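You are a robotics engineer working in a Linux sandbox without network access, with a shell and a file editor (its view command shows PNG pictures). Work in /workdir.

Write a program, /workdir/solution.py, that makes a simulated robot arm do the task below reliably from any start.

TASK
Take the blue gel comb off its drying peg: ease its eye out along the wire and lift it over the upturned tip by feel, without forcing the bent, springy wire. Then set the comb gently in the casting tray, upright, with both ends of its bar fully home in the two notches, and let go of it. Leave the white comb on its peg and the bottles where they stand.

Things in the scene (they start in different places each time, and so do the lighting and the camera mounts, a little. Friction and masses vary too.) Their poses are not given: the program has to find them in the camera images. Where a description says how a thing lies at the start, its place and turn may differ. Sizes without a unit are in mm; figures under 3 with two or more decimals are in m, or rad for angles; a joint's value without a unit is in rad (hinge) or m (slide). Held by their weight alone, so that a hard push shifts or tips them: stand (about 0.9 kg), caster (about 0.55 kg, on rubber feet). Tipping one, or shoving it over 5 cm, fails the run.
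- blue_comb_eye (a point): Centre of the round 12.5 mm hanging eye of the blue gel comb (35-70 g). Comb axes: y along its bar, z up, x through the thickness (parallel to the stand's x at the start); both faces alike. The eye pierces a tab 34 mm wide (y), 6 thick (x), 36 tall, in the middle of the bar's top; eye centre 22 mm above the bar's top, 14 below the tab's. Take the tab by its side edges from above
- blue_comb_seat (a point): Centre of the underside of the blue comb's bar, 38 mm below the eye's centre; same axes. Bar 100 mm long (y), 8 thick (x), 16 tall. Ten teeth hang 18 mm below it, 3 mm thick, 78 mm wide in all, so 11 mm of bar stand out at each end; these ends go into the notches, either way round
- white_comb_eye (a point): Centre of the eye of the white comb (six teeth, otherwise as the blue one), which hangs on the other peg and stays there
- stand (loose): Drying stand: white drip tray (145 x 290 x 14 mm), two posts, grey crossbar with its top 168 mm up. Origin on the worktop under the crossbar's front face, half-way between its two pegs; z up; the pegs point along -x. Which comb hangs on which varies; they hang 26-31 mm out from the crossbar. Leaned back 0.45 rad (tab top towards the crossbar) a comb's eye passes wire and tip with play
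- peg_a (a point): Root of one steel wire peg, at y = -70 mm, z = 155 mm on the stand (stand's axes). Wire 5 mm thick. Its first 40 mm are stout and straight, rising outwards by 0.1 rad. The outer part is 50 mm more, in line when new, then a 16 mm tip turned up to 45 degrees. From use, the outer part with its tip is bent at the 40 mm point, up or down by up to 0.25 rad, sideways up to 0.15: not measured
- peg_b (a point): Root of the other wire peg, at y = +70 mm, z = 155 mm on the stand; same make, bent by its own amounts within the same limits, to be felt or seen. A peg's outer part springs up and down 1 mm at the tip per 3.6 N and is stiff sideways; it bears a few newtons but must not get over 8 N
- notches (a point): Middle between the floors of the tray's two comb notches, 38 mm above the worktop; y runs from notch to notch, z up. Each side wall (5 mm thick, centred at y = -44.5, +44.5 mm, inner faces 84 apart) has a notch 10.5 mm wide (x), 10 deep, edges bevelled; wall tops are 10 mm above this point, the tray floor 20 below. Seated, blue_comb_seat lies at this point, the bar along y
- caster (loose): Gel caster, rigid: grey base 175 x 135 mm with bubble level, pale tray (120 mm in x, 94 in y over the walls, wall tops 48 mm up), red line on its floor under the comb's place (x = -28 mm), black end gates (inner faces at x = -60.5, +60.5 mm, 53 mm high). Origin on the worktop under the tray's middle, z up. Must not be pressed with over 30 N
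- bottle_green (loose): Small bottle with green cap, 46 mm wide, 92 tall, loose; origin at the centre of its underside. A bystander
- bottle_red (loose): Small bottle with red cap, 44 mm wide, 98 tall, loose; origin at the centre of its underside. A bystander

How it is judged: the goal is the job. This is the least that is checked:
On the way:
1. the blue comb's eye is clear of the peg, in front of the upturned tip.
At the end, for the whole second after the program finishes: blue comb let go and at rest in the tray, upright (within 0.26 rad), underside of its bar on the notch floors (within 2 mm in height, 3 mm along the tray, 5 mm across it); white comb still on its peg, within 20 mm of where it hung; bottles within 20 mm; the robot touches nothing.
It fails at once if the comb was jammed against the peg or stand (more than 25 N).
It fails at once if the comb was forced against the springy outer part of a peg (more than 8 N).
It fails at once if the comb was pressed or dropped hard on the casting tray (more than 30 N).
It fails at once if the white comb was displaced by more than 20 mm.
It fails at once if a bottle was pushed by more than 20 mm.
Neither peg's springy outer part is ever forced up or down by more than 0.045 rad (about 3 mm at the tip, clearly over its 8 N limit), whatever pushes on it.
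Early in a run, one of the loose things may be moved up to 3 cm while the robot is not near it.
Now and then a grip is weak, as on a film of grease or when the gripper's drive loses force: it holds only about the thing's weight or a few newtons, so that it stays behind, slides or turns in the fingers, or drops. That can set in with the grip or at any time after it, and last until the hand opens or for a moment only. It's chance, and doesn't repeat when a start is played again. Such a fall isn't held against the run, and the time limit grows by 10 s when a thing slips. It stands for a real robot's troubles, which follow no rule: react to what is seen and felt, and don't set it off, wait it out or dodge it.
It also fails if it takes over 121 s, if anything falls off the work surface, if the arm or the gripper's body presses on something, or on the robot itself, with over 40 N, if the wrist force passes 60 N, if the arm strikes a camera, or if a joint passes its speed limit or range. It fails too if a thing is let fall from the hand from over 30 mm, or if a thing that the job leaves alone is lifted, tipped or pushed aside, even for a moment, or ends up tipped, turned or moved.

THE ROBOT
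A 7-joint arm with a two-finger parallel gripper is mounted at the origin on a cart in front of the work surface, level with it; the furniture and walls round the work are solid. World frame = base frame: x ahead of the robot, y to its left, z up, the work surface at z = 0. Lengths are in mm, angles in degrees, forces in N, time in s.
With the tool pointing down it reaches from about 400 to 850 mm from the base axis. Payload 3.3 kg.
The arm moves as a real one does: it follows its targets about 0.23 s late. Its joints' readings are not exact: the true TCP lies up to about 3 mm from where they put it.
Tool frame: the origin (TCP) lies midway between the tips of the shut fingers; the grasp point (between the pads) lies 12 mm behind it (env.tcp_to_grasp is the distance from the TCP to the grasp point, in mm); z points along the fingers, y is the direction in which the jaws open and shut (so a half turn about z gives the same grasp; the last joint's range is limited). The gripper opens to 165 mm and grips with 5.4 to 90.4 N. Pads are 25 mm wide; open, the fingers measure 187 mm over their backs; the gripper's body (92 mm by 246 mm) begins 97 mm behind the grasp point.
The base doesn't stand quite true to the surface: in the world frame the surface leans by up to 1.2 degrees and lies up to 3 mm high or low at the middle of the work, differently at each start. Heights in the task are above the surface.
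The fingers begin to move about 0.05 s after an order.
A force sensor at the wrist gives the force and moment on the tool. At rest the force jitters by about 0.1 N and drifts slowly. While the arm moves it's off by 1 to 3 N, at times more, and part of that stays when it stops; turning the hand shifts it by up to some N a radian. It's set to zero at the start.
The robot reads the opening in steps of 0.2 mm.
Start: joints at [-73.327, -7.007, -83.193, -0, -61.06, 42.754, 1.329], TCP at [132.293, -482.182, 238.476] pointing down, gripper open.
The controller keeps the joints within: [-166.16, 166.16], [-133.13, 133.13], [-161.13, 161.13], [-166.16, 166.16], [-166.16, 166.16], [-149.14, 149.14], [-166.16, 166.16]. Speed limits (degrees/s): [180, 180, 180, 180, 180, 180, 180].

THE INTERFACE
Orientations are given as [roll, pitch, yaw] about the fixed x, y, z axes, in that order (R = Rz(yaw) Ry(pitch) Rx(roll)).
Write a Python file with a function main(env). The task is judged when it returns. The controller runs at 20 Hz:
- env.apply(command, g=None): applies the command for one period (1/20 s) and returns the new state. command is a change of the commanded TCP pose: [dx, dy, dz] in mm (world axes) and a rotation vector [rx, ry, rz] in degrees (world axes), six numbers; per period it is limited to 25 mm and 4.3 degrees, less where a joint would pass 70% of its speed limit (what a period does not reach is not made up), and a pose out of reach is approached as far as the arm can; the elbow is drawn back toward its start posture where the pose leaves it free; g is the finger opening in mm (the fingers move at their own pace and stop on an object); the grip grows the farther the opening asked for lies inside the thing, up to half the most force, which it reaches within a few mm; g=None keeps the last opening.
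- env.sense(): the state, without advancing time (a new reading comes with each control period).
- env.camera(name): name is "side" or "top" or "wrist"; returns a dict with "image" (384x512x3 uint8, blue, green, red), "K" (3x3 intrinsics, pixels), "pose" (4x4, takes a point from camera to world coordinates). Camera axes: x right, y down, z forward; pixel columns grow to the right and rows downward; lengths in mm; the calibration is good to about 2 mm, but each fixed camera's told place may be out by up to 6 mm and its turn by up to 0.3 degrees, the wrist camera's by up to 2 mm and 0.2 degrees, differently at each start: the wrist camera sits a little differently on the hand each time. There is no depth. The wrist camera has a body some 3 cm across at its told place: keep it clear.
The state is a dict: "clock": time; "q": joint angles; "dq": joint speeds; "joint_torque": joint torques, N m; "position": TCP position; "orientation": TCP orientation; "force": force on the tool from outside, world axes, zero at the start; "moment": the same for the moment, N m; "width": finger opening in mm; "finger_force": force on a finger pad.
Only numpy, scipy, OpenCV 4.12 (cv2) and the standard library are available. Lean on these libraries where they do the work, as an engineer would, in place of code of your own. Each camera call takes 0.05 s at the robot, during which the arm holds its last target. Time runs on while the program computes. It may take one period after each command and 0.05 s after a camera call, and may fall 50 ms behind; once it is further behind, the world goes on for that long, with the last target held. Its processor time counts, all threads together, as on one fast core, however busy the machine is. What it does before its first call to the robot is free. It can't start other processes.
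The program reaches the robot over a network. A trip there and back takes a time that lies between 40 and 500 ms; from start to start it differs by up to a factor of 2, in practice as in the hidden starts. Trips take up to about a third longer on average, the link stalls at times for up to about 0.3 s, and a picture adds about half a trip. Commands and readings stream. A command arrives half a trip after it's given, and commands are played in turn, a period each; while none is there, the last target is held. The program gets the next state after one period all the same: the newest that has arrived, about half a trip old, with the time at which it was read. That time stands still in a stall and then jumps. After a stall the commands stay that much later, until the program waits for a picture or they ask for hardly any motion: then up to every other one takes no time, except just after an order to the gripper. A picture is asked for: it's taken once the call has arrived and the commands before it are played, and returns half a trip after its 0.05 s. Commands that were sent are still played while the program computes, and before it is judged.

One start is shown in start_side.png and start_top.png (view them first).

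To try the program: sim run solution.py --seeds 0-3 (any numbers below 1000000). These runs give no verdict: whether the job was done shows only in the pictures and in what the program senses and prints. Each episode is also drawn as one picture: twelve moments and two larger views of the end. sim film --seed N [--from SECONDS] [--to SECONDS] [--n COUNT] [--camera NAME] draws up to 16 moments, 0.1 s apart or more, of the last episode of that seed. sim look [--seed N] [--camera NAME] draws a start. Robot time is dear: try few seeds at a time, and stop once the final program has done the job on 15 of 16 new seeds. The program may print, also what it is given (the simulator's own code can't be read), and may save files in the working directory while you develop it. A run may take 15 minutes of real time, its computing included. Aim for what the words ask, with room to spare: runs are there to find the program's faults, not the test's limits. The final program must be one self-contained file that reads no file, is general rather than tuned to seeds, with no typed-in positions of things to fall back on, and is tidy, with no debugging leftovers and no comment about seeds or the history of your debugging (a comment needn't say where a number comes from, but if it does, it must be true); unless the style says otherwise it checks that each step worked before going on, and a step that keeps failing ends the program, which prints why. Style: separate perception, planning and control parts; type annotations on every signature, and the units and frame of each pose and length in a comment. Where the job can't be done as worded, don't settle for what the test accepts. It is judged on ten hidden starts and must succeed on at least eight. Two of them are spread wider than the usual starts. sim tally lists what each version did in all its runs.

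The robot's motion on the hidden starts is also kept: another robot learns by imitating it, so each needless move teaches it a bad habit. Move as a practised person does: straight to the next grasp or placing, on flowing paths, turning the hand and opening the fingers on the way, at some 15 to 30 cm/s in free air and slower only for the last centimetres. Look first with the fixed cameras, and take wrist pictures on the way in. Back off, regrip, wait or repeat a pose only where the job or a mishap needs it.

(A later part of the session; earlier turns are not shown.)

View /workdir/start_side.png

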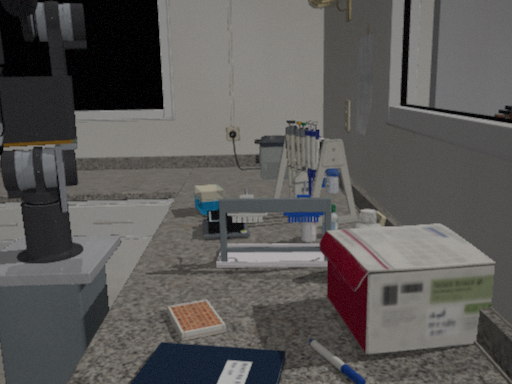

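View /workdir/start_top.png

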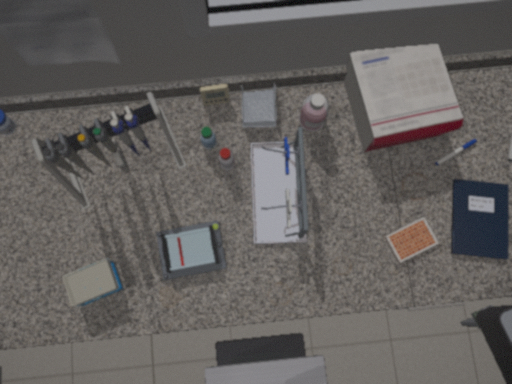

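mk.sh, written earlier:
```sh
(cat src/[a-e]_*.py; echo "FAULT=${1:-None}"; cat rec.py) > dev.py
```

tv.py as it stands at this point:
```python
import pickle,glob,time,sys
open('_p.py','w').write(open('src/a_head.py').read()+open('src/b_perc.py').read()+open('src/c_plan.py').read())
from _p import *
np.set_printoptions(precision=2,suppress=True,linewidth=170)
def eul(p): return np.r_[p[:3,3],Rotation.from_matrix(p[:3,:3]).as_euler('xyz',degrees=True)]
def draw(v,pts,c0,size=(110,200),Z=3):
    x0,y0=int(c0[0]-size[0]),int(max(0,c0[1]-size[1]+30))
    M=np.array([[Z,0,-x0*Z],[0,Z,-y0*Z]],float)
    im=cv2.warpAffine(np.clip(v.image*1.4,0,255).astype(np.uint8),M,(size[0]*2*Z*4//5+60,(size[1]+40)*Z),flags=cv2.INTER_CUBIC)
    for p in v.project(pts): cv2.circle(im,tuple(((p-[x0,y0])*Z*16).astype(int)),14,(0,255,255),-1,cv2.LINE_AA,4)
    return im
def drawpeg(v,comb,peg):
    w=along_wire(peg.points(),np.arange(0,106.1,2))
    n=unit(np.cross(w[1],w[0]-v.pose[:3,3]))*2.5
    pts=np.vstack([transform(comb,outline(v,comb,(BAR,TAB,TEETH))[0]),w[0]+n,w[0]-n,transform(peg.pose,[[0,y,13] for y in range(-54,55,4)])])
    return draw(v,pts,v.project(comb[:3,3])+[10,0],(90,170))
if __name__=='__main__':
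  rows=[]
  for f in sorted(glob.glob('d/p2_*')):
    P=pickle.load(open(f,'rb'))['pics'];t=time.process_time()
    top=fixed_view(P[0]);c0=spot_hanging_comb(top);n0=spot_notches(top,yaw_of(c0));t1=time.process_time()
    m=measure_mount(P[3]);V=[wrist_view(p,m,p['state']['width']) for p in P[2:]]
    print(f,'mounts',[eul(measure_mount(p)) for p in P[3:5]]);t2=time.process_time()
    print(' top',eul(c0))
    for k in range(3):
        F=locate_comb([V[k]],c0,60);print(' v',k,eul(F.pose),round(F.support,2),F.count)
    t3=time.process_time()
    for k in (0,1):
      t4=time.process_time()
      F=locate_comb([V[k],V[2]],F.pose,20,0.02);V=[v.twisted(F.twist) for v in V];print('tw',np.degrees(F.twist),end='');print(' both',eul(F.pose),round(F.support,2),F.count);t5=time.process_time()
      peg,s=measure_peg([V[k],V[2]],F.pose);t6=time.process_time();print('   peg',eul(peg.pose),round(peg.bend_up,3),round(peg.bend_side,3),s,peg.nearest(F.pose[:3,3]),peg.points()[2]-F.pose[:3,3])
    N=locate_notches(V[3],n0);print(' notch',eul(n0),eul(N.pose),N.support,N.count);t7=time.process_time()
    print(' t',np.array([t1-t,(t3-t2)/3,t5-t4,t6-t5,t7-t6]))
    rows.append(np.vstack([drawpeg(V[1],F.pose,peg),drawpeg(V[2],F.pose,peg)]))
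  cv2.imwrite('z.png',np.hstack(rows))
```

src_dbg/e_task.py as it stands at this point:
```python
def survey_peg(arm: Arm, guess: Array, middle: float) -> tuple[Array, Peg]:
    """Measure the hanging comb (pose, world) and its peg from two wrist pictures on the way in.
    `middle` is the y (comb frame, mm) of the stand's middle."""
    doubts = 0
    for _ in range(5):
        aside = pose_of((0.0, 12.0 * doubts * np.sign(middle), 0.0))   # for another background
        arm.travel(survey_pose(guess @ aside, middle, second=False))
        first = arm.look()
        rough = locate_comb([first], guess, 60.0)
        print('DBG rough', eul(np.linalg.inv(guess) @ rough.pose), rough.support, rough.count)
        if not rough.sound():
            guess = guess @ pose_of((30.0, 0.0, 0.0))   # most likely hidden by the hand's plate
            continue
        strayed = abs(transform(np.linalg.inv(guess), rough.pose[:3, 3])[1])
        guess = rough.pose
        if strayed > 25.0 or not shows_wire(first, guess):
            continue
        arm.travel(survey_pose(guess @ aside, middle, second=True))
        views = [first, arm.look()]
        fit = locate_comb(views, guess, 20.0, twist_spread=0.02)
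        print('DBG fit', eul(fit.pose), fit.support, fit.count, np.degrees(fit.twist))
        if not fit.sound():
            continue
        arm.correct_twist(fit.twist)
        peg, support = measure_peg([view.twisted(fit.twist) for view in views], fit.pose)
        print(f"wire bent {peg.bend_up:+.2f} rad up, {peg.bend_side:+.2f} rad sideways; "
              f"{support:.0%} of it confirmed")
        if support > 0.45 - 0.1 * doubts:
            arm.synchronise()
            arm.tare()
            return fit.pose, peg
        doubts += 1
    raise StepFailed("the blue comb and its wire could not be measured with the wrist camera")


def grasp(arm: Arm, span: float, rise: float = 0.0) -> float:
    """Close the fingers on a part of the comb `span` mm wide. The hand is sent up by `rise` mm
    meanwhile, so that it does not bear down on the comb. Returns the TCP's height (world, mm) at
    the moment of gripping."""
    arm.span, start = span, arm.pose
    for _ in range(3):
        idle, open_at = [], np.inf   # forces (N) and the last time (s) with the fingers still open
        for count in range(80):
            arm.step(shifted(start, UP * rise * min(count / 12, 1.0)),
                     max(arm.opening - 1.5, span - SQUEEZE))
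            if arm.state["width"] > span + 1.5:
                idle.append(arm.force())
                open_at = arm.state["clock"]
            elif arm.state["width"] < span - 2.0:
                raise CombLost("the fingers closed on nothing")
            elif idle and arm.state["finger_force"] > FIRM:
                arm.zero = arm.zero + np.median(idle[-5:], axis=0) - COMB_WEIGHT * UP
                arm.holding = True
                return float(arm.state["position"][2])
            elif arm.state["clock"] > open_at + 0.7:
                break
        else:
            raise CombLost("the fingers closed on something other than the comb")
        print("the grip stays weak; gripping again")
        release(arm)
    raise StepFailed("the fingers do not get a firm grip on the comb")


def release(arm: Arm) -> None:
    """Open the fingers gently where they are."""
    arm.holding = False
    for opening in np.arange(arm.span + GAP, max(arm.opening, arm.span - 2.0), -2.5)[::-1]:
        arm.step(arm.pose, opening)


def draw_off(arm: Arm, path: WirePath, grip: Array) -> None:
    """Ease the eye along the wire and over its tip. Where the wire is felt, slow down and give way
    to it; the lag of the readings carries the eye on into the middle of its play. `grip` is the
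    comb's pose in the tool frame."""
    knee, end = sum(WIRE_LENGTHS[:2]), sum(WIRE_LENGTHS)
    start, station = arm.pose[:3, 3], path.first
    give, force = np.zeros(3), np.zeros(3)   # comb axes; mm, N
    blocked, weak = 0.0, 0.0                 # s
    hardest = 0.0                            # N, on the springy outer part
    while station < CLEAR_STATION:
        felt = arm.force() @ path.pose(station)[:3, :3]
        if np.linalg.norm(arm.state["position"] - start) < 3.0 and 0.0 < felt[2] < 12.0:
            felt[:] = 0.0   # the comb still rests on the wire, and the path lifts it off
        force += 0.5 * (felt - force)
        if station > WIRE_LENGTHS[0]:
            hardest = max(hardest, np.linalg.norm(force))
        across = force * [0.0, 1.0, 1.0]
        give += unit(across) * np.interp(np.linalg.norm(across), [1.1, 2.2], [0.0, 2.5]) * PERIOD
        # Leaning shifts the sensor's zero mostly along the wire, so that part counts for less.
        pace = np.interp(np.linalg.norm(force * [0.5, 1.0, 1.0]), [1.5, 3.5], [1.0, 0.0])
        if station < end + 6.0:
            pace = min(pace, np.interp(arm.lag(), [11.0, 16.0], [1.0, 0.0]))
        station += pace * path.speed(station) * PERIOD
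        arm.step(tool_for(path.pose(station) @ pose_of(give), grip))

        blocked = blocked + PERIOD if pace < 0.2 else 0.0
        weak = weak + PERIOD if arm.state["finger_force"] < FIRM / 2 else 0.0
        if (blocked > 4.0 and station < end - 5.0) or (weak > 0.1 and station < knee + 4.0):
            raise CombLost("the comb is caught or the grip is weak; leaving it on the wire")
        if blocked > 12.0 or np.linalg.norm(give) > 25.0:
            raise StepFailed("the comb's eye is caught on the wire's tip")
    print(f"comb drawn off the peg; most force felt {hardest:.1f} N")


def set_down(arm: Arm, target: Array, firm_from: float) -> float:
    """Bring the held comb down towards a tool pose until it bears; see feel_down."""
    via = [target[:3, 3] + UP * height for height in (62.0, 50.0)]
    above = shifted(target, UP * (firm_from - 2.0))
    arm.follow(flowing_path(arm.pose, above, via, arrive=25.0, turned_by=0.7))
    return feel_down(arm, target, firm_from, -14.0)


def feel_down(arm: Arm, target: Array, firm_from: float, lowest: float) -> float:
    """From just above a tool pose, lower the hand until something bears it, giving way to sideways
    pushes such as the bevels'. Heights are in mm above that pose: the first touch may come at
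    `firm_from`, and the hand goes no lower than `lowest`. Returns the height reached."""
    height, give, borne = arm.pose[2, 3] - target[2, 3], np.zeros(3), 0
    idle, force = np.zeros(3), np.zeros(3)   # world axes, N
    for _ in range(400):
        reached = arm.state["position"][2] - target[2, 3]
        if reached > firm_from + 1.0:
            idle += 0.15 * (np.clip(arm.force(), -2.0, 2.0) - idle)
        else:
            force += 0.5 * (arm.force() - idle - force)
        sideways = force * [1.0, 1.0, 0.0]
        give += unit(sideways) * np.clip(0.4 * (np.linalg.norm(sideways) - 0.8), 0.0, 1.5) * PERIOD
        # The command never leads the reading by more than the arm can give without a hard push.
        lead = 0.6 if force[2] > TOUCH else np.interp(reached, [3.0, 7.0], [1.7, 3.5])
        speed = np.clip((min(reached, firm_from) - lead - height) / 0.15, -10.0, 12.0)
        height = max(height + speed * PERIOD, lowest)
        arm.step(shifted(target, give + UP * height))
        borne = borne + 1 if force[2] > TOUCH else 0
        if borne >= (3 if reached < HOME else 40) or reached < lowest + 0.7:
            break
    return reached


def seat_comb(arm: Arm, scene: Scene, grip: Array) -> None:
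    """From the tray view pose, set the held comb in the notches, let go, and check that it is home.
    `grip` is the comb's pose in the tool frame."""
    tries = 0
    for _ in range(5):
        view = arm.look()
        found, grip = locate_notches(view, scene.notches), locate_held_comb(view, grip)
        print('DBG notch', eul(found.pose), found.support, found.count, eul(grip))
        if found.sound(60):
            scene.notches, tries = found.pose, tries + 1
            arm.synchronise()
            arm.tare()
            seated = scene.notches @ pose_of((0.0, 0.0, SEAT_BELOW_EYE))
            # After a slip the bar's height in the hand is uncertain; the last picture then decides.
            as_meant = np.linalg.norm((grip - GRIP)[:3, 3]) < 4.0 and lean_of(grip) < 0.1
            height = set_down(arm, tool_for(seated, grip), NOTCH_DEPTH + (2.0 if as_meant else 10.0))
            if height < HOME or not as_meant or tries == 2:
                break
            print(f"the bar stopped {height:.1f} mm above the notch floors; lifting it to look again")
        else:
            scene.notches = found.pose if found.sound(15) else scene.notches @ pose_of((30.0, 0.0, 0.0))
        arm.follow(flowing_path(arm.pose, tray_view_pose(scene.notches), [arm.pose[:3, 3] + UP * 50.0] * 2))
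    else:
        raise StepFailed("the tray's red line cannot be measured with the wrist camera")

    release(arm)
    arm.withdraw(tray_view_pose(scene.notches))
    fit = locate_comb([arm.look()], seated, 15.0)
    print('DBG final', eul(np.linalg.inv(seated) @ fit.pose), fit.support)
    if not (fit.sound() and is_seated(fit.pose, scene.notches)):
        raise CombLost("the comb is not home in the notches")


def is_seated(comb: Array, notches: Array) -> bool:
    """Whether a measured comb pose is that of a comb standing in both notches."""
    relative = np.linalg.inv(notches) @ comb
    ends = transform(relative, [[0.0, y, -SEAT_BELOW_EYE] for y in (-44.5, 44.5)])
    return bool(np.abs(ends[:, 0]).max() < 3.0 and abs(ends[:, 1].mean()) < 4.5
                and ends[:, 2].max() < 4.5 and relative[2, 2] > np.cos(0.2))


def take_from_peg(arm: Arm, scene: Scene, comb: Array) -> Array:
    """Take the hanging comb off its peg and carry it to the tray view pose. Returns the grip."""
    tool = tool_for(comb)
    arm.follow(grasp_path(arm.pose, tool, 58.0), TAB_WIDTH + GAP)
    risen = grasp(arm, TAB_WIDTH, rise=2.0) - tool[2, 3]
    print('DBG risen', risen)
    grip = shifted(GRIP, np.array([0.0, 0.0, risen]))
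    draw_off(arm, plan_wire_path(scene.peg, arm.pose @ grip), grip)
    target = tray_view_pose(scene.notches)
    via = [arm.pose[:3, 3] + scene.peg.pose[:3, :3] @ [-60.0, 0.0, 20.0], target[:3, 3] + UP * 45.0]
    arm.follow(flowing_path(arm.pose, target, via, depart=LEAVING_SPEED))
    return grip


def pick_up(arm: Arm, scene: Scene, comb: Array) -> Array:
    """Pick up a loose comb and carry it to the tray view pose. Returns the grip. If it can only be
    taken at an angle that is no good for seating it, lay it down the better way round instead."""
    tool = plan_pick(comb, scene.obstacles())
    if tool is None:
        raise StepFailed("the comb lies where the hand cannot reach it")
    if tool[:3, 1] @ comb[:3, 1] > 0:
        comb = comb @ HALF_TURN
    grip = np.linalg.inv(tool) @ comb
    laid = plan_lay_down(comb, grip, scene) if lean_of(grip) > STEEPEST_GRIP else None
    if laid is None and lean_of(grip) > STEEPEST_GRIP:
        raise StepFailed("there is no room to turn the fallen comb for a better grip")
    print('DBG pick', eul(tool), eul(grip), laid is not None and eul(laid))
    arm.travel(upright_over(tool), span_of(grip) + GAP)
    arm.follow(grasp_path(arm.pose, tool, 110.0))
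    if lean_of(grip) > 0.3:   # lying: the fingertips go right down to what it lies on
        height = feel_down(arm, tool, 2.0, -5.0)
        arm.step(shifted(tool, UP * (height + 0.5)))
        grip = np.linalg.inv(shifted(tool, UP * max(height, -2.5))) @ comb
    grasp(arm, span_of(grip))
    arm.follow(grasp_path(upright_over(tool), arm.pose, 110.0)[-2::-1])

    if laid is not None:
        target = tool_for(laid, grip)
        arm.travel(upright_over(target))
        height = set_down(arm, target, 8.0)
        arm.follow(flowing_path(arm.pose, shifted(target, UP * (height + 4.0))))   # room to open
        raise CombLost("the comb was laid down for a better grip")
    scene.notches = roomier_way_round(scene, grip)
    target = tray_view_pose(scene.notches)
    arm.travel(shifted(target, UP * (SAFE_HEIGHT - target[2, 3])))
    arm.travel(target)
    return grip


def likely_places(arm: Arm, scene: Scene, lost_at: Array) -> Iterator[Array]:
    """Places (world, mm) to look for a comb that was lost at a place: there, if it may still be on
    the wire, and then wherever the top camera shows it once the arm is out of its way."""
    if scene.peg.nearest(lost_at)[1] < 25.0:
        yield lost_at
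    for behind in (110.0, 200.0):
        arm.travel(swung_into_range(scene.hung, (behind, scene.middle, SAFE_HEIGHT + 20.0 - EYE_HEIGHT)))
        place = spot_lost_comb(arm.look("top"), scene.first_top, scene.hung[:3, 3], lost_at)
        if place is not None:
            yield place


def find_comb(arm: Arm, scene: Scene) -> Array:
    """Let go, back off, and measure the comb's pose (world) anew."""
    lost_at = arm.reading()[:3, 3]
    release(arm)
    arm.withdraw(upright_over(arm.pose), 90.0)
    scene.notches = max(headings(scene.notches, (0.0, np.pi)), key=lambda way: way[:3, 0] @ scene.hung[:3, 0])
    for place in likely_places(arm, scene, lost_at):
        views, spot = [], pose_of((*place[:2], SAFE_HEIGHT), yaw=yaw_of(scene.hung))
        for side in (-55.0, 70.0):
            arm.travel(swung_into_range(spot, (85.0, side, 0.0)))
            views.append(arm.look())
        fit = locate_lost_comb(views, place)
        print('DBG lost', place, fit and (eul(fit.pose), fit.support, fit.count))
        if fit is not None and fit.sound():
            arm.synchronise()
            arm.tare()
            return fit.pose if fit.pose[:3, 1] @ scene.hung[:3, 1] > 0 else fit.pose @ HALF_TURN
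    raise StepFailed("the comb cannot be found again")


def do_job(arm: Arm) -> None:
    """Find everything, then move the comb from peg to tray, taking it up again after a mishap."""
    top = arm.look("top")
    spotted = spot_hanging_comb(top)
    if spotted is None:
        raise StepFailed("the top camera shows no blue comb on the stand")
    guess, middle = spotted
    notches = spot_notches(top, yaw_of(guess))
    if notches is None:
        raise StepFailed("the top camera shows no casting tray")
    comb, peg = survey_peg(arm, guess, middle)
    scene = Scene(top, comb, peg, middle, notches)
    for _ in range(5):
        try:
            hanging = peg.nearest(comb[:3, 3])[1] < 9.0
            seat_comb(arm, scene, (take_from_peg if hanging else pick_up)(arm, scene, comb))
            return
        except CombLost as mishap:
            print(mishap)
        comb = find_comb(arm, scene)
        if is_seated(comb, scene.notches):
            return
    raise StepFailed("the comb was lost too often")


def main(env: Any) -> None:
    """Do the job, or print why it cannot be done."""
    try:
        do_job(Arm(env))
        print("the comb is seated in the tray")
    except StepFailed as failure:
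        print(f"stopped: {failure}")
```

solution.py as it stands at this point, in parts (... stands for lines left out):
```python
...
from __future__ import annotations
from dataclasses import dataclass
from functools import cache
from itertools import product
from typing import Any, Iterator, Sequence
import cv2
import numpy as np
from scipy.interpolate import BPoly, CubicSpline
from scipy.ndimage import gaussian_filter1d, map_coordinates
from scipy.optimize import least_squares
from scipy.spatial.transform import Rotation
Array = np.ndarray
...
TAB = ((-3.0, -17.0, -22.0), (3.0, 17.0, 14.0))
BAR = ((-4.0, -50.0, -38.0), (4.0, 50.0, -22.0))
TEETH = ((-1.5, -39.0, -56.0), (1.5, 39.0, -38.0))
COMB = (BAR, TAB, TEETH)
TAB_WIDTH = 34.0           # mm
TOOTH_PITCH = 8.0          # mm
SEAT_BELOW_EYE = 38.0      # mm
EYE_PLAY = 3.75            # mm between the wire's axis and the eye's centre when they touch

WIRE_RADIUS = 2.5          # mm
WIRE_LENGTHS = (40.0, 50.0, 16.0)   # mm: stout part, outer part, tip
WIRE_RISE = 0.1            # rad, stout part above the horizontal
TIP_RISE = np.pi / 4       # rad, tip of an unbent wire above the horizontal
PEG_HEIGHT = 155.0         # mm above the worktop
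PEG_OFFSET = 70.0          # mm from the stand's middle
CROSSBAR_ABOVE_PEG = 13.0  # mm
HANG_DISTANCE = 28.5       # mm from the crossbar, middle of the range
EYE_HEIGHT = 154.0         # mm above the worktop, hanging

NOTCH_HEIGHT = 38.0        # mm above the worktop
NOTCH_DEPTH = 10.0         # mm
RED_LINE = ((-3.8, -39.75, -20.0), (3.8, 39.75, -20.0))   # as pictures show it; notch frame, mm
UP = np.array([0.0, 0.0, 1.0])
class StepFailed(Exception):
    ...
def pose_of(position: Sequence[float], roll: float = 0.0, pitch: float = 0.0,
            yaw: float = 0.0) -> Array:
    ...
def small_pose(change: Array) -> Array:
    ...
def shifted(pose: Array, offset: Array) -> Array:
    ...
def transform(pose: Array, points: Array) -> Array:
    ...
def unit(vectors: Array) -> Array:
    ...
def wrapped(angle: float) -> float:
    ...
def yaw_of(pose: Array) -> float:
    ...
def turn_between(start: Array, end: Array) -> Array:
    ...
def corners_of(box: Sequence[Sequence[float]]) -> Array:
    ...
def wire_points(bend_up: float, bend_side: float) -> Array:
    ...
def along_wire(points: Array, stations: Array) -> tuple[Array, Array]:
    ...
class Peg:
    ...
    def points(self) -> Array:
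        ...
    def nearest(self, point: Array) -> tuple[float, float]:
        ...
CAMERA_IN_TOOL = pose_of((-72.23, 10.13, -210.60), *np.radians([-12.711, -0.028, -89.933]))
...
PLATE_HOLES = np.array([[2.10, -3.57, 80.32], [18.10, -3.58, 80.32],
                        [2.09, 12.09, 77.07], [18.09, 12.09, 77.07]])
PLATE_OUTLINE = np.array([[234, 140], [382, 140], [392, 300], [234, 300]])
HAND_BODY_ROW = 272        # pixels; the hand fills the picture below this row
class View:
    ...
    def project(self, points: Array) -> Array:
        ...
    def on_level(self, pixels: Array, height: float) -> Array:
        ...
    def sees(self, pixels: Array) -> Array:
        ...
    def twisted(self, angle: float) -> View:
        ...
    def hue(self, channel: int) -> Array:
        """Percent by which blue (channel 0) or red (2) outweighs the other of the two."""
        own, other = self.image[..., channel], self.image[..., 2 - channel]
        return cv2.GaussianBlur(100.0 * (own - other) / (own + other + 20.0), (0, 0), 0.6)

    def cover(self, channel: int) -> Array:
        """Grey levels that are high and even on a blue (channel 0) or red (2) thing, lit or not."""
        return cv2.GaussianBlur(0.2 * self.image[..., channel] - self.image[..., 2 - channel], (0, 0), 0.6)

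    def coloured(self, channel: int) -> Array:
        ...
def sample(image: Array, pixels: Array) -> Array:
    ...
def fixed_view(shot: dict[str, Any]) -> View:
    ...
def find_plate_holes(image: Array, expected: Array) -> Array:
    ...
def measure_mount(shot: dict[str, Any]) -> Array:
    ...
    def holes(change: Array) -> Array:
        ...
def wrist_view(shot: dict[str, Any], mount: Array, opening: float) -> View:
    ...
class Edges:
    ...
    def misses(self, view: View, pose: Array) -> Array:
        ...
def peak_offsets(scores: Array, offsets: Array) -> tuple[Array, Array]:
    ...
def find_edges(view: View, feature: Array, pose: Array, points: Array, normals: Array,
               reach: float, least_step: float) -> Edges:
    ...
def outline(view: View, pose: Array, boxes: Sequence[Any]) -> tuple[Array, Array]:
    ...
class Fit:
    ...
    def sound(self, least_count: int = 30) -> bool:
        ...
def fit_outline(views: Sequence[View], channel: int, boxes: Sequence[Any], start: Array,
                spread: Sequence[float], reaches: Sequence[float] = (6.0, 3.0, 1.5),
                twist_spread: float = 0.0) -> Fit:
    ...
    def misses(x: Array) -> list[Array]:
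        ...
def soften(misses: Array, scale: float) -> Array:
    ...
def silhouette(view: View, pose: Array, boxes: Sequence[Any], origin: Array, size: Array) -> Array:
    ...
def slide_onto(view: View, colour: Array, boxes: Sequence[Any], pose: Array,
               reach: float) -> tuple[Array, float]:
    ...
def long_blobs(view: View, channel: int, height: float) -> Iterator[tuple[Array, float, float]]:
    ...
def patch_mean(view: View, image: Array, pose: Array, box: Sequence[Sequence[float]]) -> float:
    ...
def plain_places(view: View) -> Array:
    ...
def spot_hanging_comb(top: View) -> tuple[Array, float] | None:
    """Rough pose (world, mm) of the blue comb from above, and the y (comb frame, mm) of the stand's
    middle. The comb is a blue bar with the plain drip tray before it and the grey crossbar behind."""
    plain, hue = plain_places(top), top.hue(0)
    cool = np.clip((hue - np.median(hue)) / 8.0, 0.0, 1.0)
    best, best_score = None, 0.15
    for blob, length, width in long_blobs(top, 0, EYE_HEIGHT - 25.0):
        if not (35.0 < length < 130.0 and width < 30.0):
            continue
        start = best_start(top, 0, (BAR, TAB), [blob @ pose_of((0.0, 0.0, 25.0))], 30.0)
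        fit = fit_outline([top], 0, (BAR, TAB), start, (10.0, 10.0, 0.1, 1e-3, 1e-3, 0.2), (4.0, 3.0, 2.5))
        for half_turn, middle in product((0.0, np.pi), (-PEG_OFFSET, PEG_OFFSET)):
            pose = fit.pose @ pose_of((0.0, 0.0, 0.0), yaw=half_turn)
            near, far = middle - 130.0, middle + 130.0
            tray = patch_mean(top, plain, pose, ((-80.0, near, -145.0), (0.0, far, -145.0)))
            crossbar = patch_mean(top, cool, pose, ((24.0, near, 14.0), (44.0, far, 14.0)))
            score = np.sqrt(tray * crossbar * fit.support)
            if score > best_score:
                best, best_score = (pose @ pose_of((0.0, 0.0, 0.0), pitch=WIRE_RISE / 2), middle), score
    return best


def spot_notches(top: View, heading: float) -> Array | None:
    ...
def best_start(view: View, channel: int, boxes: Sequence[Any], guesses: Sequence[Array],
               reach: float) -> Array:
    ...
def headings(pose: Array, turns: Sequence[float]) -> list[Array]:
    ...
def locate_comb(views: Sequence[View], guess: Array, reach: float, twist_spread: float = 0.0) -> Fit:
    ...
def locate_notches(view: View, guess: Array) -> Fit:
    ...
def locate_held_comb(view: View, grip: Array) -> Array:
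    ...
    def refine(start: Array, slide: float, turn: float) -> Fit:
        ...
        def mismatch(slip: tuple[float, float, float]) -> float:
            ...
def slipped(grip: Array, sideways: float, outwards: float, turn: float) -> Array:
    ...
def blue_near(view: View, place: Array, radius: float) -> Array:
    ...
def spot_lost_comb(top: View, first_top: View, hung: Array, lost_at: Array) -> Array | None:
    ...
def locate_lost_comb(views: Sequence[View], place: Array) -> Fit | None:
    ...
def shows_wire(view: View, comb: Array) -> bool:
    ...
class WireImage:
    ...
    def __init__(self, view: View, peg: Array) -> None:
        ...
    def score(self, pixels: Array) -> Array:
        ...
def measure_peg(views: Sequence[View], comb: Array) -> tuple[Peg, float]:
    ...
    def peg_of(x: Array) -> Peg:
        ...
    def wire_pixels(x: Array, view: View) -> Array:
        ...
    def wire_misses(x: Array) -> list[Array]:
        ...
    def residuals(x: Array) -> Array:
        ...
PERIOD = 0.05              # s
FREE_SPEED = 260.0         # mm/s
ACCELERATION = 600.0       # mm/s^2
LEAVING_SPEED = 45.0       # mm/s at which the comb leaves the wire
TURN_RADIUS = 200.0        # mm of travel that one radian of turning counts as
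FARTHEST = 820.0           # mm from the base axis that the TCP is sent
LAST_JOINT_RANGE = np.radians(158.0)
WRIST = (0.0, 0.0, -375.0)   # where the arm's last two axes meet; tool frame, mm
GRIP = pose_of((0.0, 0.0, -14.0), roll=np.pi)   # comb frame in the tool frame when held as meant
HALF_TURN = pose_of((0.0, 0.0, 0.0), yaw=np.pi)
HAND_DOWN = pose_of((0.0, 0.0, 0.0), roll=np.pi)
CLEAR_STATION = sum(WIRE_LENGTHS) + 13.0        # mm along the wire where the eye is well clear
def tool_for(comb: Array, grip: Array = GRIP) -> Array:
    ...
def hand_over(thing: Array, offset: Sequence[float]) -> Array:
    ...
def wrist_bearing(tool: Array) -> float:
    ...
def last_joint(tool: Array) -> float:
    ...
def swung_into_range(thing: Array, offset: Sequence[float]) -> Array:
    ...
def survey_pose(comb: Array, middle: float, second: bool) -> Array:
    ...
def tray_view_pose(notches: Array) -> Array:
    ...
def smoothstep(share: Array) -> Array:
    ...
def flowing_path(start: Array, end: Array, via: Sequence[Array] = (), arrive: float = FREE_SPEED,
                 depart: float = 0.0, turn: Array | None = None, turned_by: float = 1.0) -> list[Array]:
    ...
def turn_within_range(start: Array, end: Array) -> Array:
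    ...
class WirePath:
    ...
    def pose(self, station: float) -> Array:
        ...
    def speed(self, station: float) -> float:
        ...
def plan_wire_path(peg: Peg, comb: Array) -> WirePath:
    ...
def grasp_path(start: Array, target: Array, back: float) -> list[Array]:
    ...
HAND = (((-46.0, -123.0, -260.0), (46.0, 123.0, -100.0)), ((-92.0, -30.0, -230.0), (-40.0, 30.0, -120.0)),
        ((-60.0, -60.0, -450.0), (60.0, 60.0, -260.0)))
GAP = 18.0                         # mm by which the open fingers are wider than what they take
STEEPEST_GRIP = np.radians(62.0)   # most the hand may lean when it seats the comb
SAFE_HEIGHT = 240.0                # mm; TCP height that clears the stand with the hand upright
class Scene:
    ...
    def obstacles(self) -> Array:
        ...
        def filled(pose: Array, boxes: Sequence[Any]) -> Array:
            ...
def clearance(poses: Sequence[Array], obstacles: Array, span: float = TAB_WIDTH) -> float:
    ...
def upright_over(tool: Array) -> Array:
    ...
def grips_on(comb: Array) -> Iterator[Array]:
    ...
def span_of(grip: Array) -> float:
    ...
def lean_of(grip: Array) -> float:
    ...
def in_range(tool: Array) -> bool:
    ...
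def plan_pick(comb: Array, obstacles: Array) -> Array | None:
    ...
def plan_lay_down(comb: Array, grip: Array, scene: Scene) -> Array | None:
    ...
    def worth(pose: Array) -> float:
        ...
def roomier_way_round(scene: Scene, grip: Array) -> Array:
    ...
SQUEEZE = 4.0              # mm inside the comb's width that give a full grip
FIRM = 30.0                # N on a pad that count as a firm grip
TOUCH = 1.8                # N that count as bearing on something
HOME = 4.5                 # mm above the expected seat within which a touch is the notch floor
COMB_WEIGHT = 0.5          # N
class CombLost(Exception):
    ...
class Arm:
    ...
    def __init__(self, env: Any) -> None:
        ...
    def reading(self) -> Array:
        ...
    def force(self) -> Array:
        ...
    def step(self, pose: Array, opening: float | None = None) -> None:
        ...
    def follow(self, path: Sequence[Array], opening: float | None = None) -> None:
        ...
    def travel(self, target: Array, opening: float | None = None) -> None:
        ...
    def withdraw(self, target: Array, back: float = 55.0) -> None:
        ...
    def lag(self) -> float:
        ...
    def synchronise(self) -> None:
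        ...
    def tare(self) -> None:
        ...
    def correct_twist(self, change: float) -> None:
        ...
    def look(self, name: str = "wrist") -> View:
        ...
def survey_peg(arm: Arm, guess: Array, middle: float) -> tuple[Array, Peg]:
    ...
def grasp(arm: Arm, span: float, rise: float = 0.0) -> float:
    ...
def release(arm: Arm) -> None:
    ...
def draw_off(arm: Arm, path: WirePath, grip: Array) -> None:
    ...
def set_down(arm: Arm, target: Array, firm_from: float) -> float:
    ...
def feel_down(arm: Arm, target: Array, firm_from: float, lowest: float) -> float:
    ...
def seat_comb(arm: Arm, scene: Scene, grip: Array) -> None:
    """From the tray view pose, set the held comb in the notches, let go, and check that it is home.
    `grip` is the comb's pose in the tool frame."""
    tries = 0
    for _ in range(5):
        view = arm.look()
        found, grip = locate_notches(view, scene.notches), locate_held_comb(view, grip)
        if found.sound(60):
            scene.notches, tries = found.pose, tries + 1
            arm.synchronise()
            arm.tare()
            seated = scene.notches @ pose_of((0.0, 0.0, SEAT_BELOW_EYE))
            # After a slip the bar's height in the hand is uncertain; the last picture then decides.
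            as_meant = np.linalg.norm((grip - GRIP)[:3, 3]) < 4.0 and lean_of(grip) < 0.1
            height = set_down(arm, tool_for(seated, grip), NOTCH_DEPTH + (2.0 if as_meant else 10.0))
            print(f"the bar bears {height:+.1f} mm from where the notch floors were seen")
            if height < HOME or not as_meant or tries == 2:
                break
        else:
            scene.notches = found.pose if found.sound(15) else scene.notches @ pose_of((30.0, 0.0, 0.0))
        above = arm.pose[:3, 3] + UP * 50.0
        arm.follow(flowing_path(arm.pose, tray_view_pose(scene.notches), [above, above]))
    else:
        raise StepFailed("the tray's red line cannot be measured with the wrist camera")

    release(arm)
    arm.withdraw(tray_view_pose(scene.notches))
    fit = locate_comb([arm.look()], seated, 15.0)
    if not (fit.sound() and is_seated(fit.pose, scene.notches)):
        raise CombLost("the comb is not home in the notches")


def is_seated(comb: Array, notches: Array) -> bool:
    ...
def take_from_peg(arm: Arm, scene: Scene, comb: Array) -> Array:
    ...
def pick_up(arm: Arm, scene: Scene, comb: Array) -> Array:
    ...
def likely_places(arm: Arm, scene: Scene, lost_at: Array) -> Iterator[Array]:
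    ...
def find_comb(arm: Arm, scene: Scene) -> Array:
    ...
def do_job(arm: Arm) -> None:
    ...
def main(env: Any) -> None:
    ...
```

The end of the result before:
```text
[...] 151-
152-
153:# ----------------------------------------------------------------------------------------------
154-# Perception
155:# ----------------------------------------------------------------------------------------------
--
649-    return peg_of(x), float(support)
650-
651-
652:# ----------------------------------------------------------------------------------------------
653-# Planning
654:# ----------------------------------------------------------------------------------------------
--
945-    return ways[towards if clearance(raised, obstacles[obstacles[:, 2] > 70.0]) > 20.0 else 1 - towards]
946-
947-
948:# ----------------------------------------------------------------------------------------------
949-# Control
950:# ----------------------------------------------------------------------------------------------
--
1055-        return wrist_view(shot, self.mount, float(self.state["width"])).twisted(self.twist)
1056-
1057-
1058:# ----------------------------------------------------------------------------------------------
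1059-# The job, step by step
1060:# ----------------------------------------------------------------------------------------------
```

```bash
cd /workdir; python3 - <<'E'
def sub(f,a,b):
    s=open(f).read(); assert s.count(a)==1,(f,a,s.count(a)); open(f,'w').write(s.replace(a,b))
sub('src/a_head.py',"PEG_HEIGHT = 155.0         # mm above the worktop\n","")
sub('src/b_perc.py',"        return cv2.GaussianBlur(0.2 * self.image[..., channel] - self.image[..., 2 - channel], (0, 0), 0.6)\n","        own, other = self.image[..., channel], self.image[..., 2 - channel]\n        return cv2.GaussianBlur(0.2 * own - other, (0, 0), 0.6)\n")
sub('src/b_perc.py',"(10.0, 10.0, 0.1, 1e-3, 1e-3, 0.2), (4.0, 3.0, 2.5))","(10.0, 10.0, 0.1, 1e-3, 1e-3, 0.2),\n                          (4.0, 3.0, 2.5))")
E
cat src/[a-e]_*.py > solution.py; sim run solution.py --seeds 1000-1003
```

```text
seed 1000: ran (26.37 s, 0.47 s of it while the program computed)
  peaks (forces smoothed over 0.04 s; joint_speed as a share of its limit): {'wrist_N': 7.93, 'joint_speed': 0.31}
  printed:
    wire bent +0.01 rad up, +0.06 rad sideways; 90% of it confirmed
    comb drawn off the peg; most force felt 1.2 N
    the bar bears -0.8 mm from where the notch floors were seen
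    the comb is seated in the tray
seed 1001: ran (28.12 s, 0.47 s of it while the program computed)
  peaks (forces smoothed over 0.04 s; joint_speed as a share of its limit): {'wrist_N': 8.61, 'joint_speed': 0.31}
  printed:
    wire bent -0.16 rad up, +0.07 rad sideways; 79% of it confirmed
    comb drawn off the peg; most force felt 1.3 N
    the bar bears -1.4 mm from where the notch floors were seen
    the comb is seated in the tray
seed 1002: ran (25.34 s, 0.46 s of it while the program computed)
  peaks (forces smoothed over 0.04 s; joint_speed as a share of its limit): {'wrist_N': 2.96, 'joint_speed': 0.3}
  printed:
    wire bent -0.10 rad up, +0.03 rad sideways; 82% of it confirmed
    comb drawn off the peg; most force felt 0.8 N
    the bar bears +3.8 mm from where the notch floors were seen
    the comb is seated in the tray
seed 1003: ran (31.1 s, 0.52 s of it while the program computed)
  peaks (forces smoothed over 0.04 s; joint_speed as a share of its limit): {'wrist_N': 8.45, 'joint_speed': 0.3}
  printed:
    wire bent +0.07 rad up, -0.06 rad sideways; 87% of it confirmed
    comb drawn off the peg; most force felt 1.0 N
    the bar bears -2.6 mm from where the notch floors were seen
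    the comb is seated in the tray
seed 1000 drawn, picture: /workdir/pics/film_47_1000.png
seed 1001 drawn, picture: /workdir/pics/film_47_1001.png
seed 1002 drawn, picture: /workdir/pics/film_47_1002.png
seed 1003 drawn, picture: /workdir/pics/film_47_1003.png
4 run
```

View /workdir/pics/film_47_1002.png

```bash
cd /workdir; sim tally | tail -3; sim film --seed 1002 --from 19.5 --to 24 --n 16 --camera wrist
```

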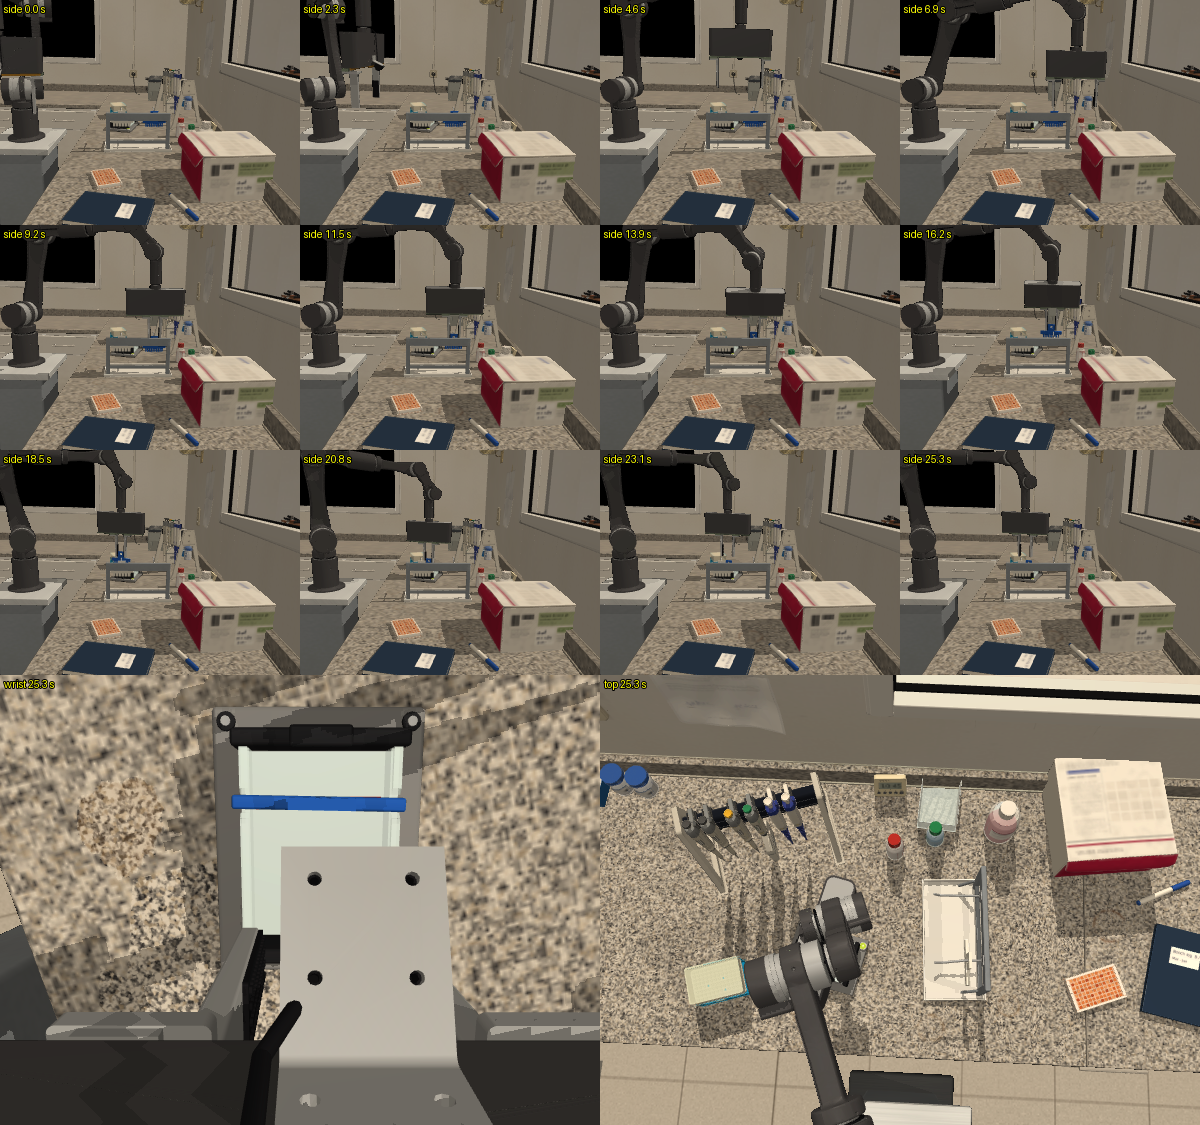

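```text
version 20, dev.py: 1 runs, on seeds 38; peak wrist force 9 N, highest fall 0 mm, largest shift of a thing to be left alone 0 mm
version 21, dev.py: 2 runs, on seeds 40-41; peak wrist force 7 N, highest fall 0 mm, largest shift of a thing to be left alone 0 mm
version 22, solution.py as it stands: 4 runs, on seeds 1000-1003; peak wrist force 9 N, highest fall 1 mm, largest shift of a thing to be left alone 0 mm
picture: /workdir/pics/part_2_1002.png
```

View /workdir/pics/part_2_1002.png

```bash
cd /workdir; sed -i 's|^(cat src/\[a-e\]_\*.py;|(cat src/[a-e]_*.py;|' mk.sh; sh mk.sh
python3 - <<'E'
s=open('/workdir/dev.py').read()
s=s.replace("        if found.sound(60):","        print('DBG notch', eul(found.pose), found.support, found.count, eul(grip))\n        if found.sound(60):")
s=s.replace("    if not (fit.sound() and is_seated","    print('DBG final', eul(np.linalg.inv(seated) @ fit.pose), fit.support)\n    if not (fit.sound() and is_seated")
open('/workdir/dev.py','w').write(s)
E
sim run dev.py --seeds 1002
```

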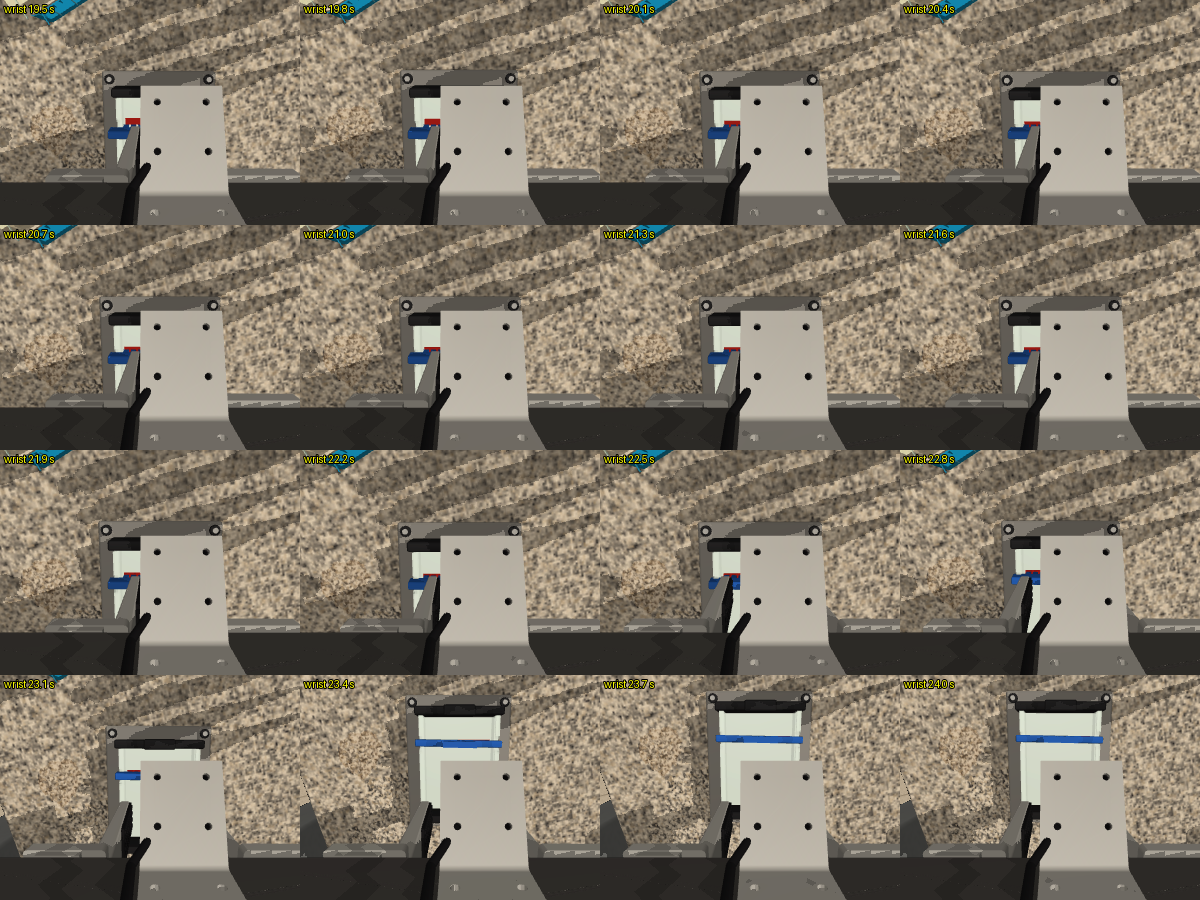

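```text
seed 1002: ran (27.72 s, 0.5 s of it while the program computed)
  peaks (forces smoothed over 0.04 s; joint_speed as a share of its limit): {'wrist_N': 8.72, 'joint_speed': 0.3}
  printed:
    wire bent -0.10 rad up, +0.03 rad sideways; 82% of it confirmed
    comb drawn off the peg; most force felt 1.0 N
    DBG notch [ 477.02  223.16   36.98    0.     -0.   -103.5 ] 1.0 82 [  -0.9     0.32  -12.48 -179.97    0.73    0.  ]
    the bar bears -1.4 mm from where the notch floors were seen
    DBG final [-1.25 -0.42 -2.28  0.35 -1.73 -0.4 ] 0.9932432432432432
    the comb is seated in the tray
    d/r_2169953.pkl
seed 1002 drawn, picture: /workdir/pics/film_48_1002.png
1 run
```

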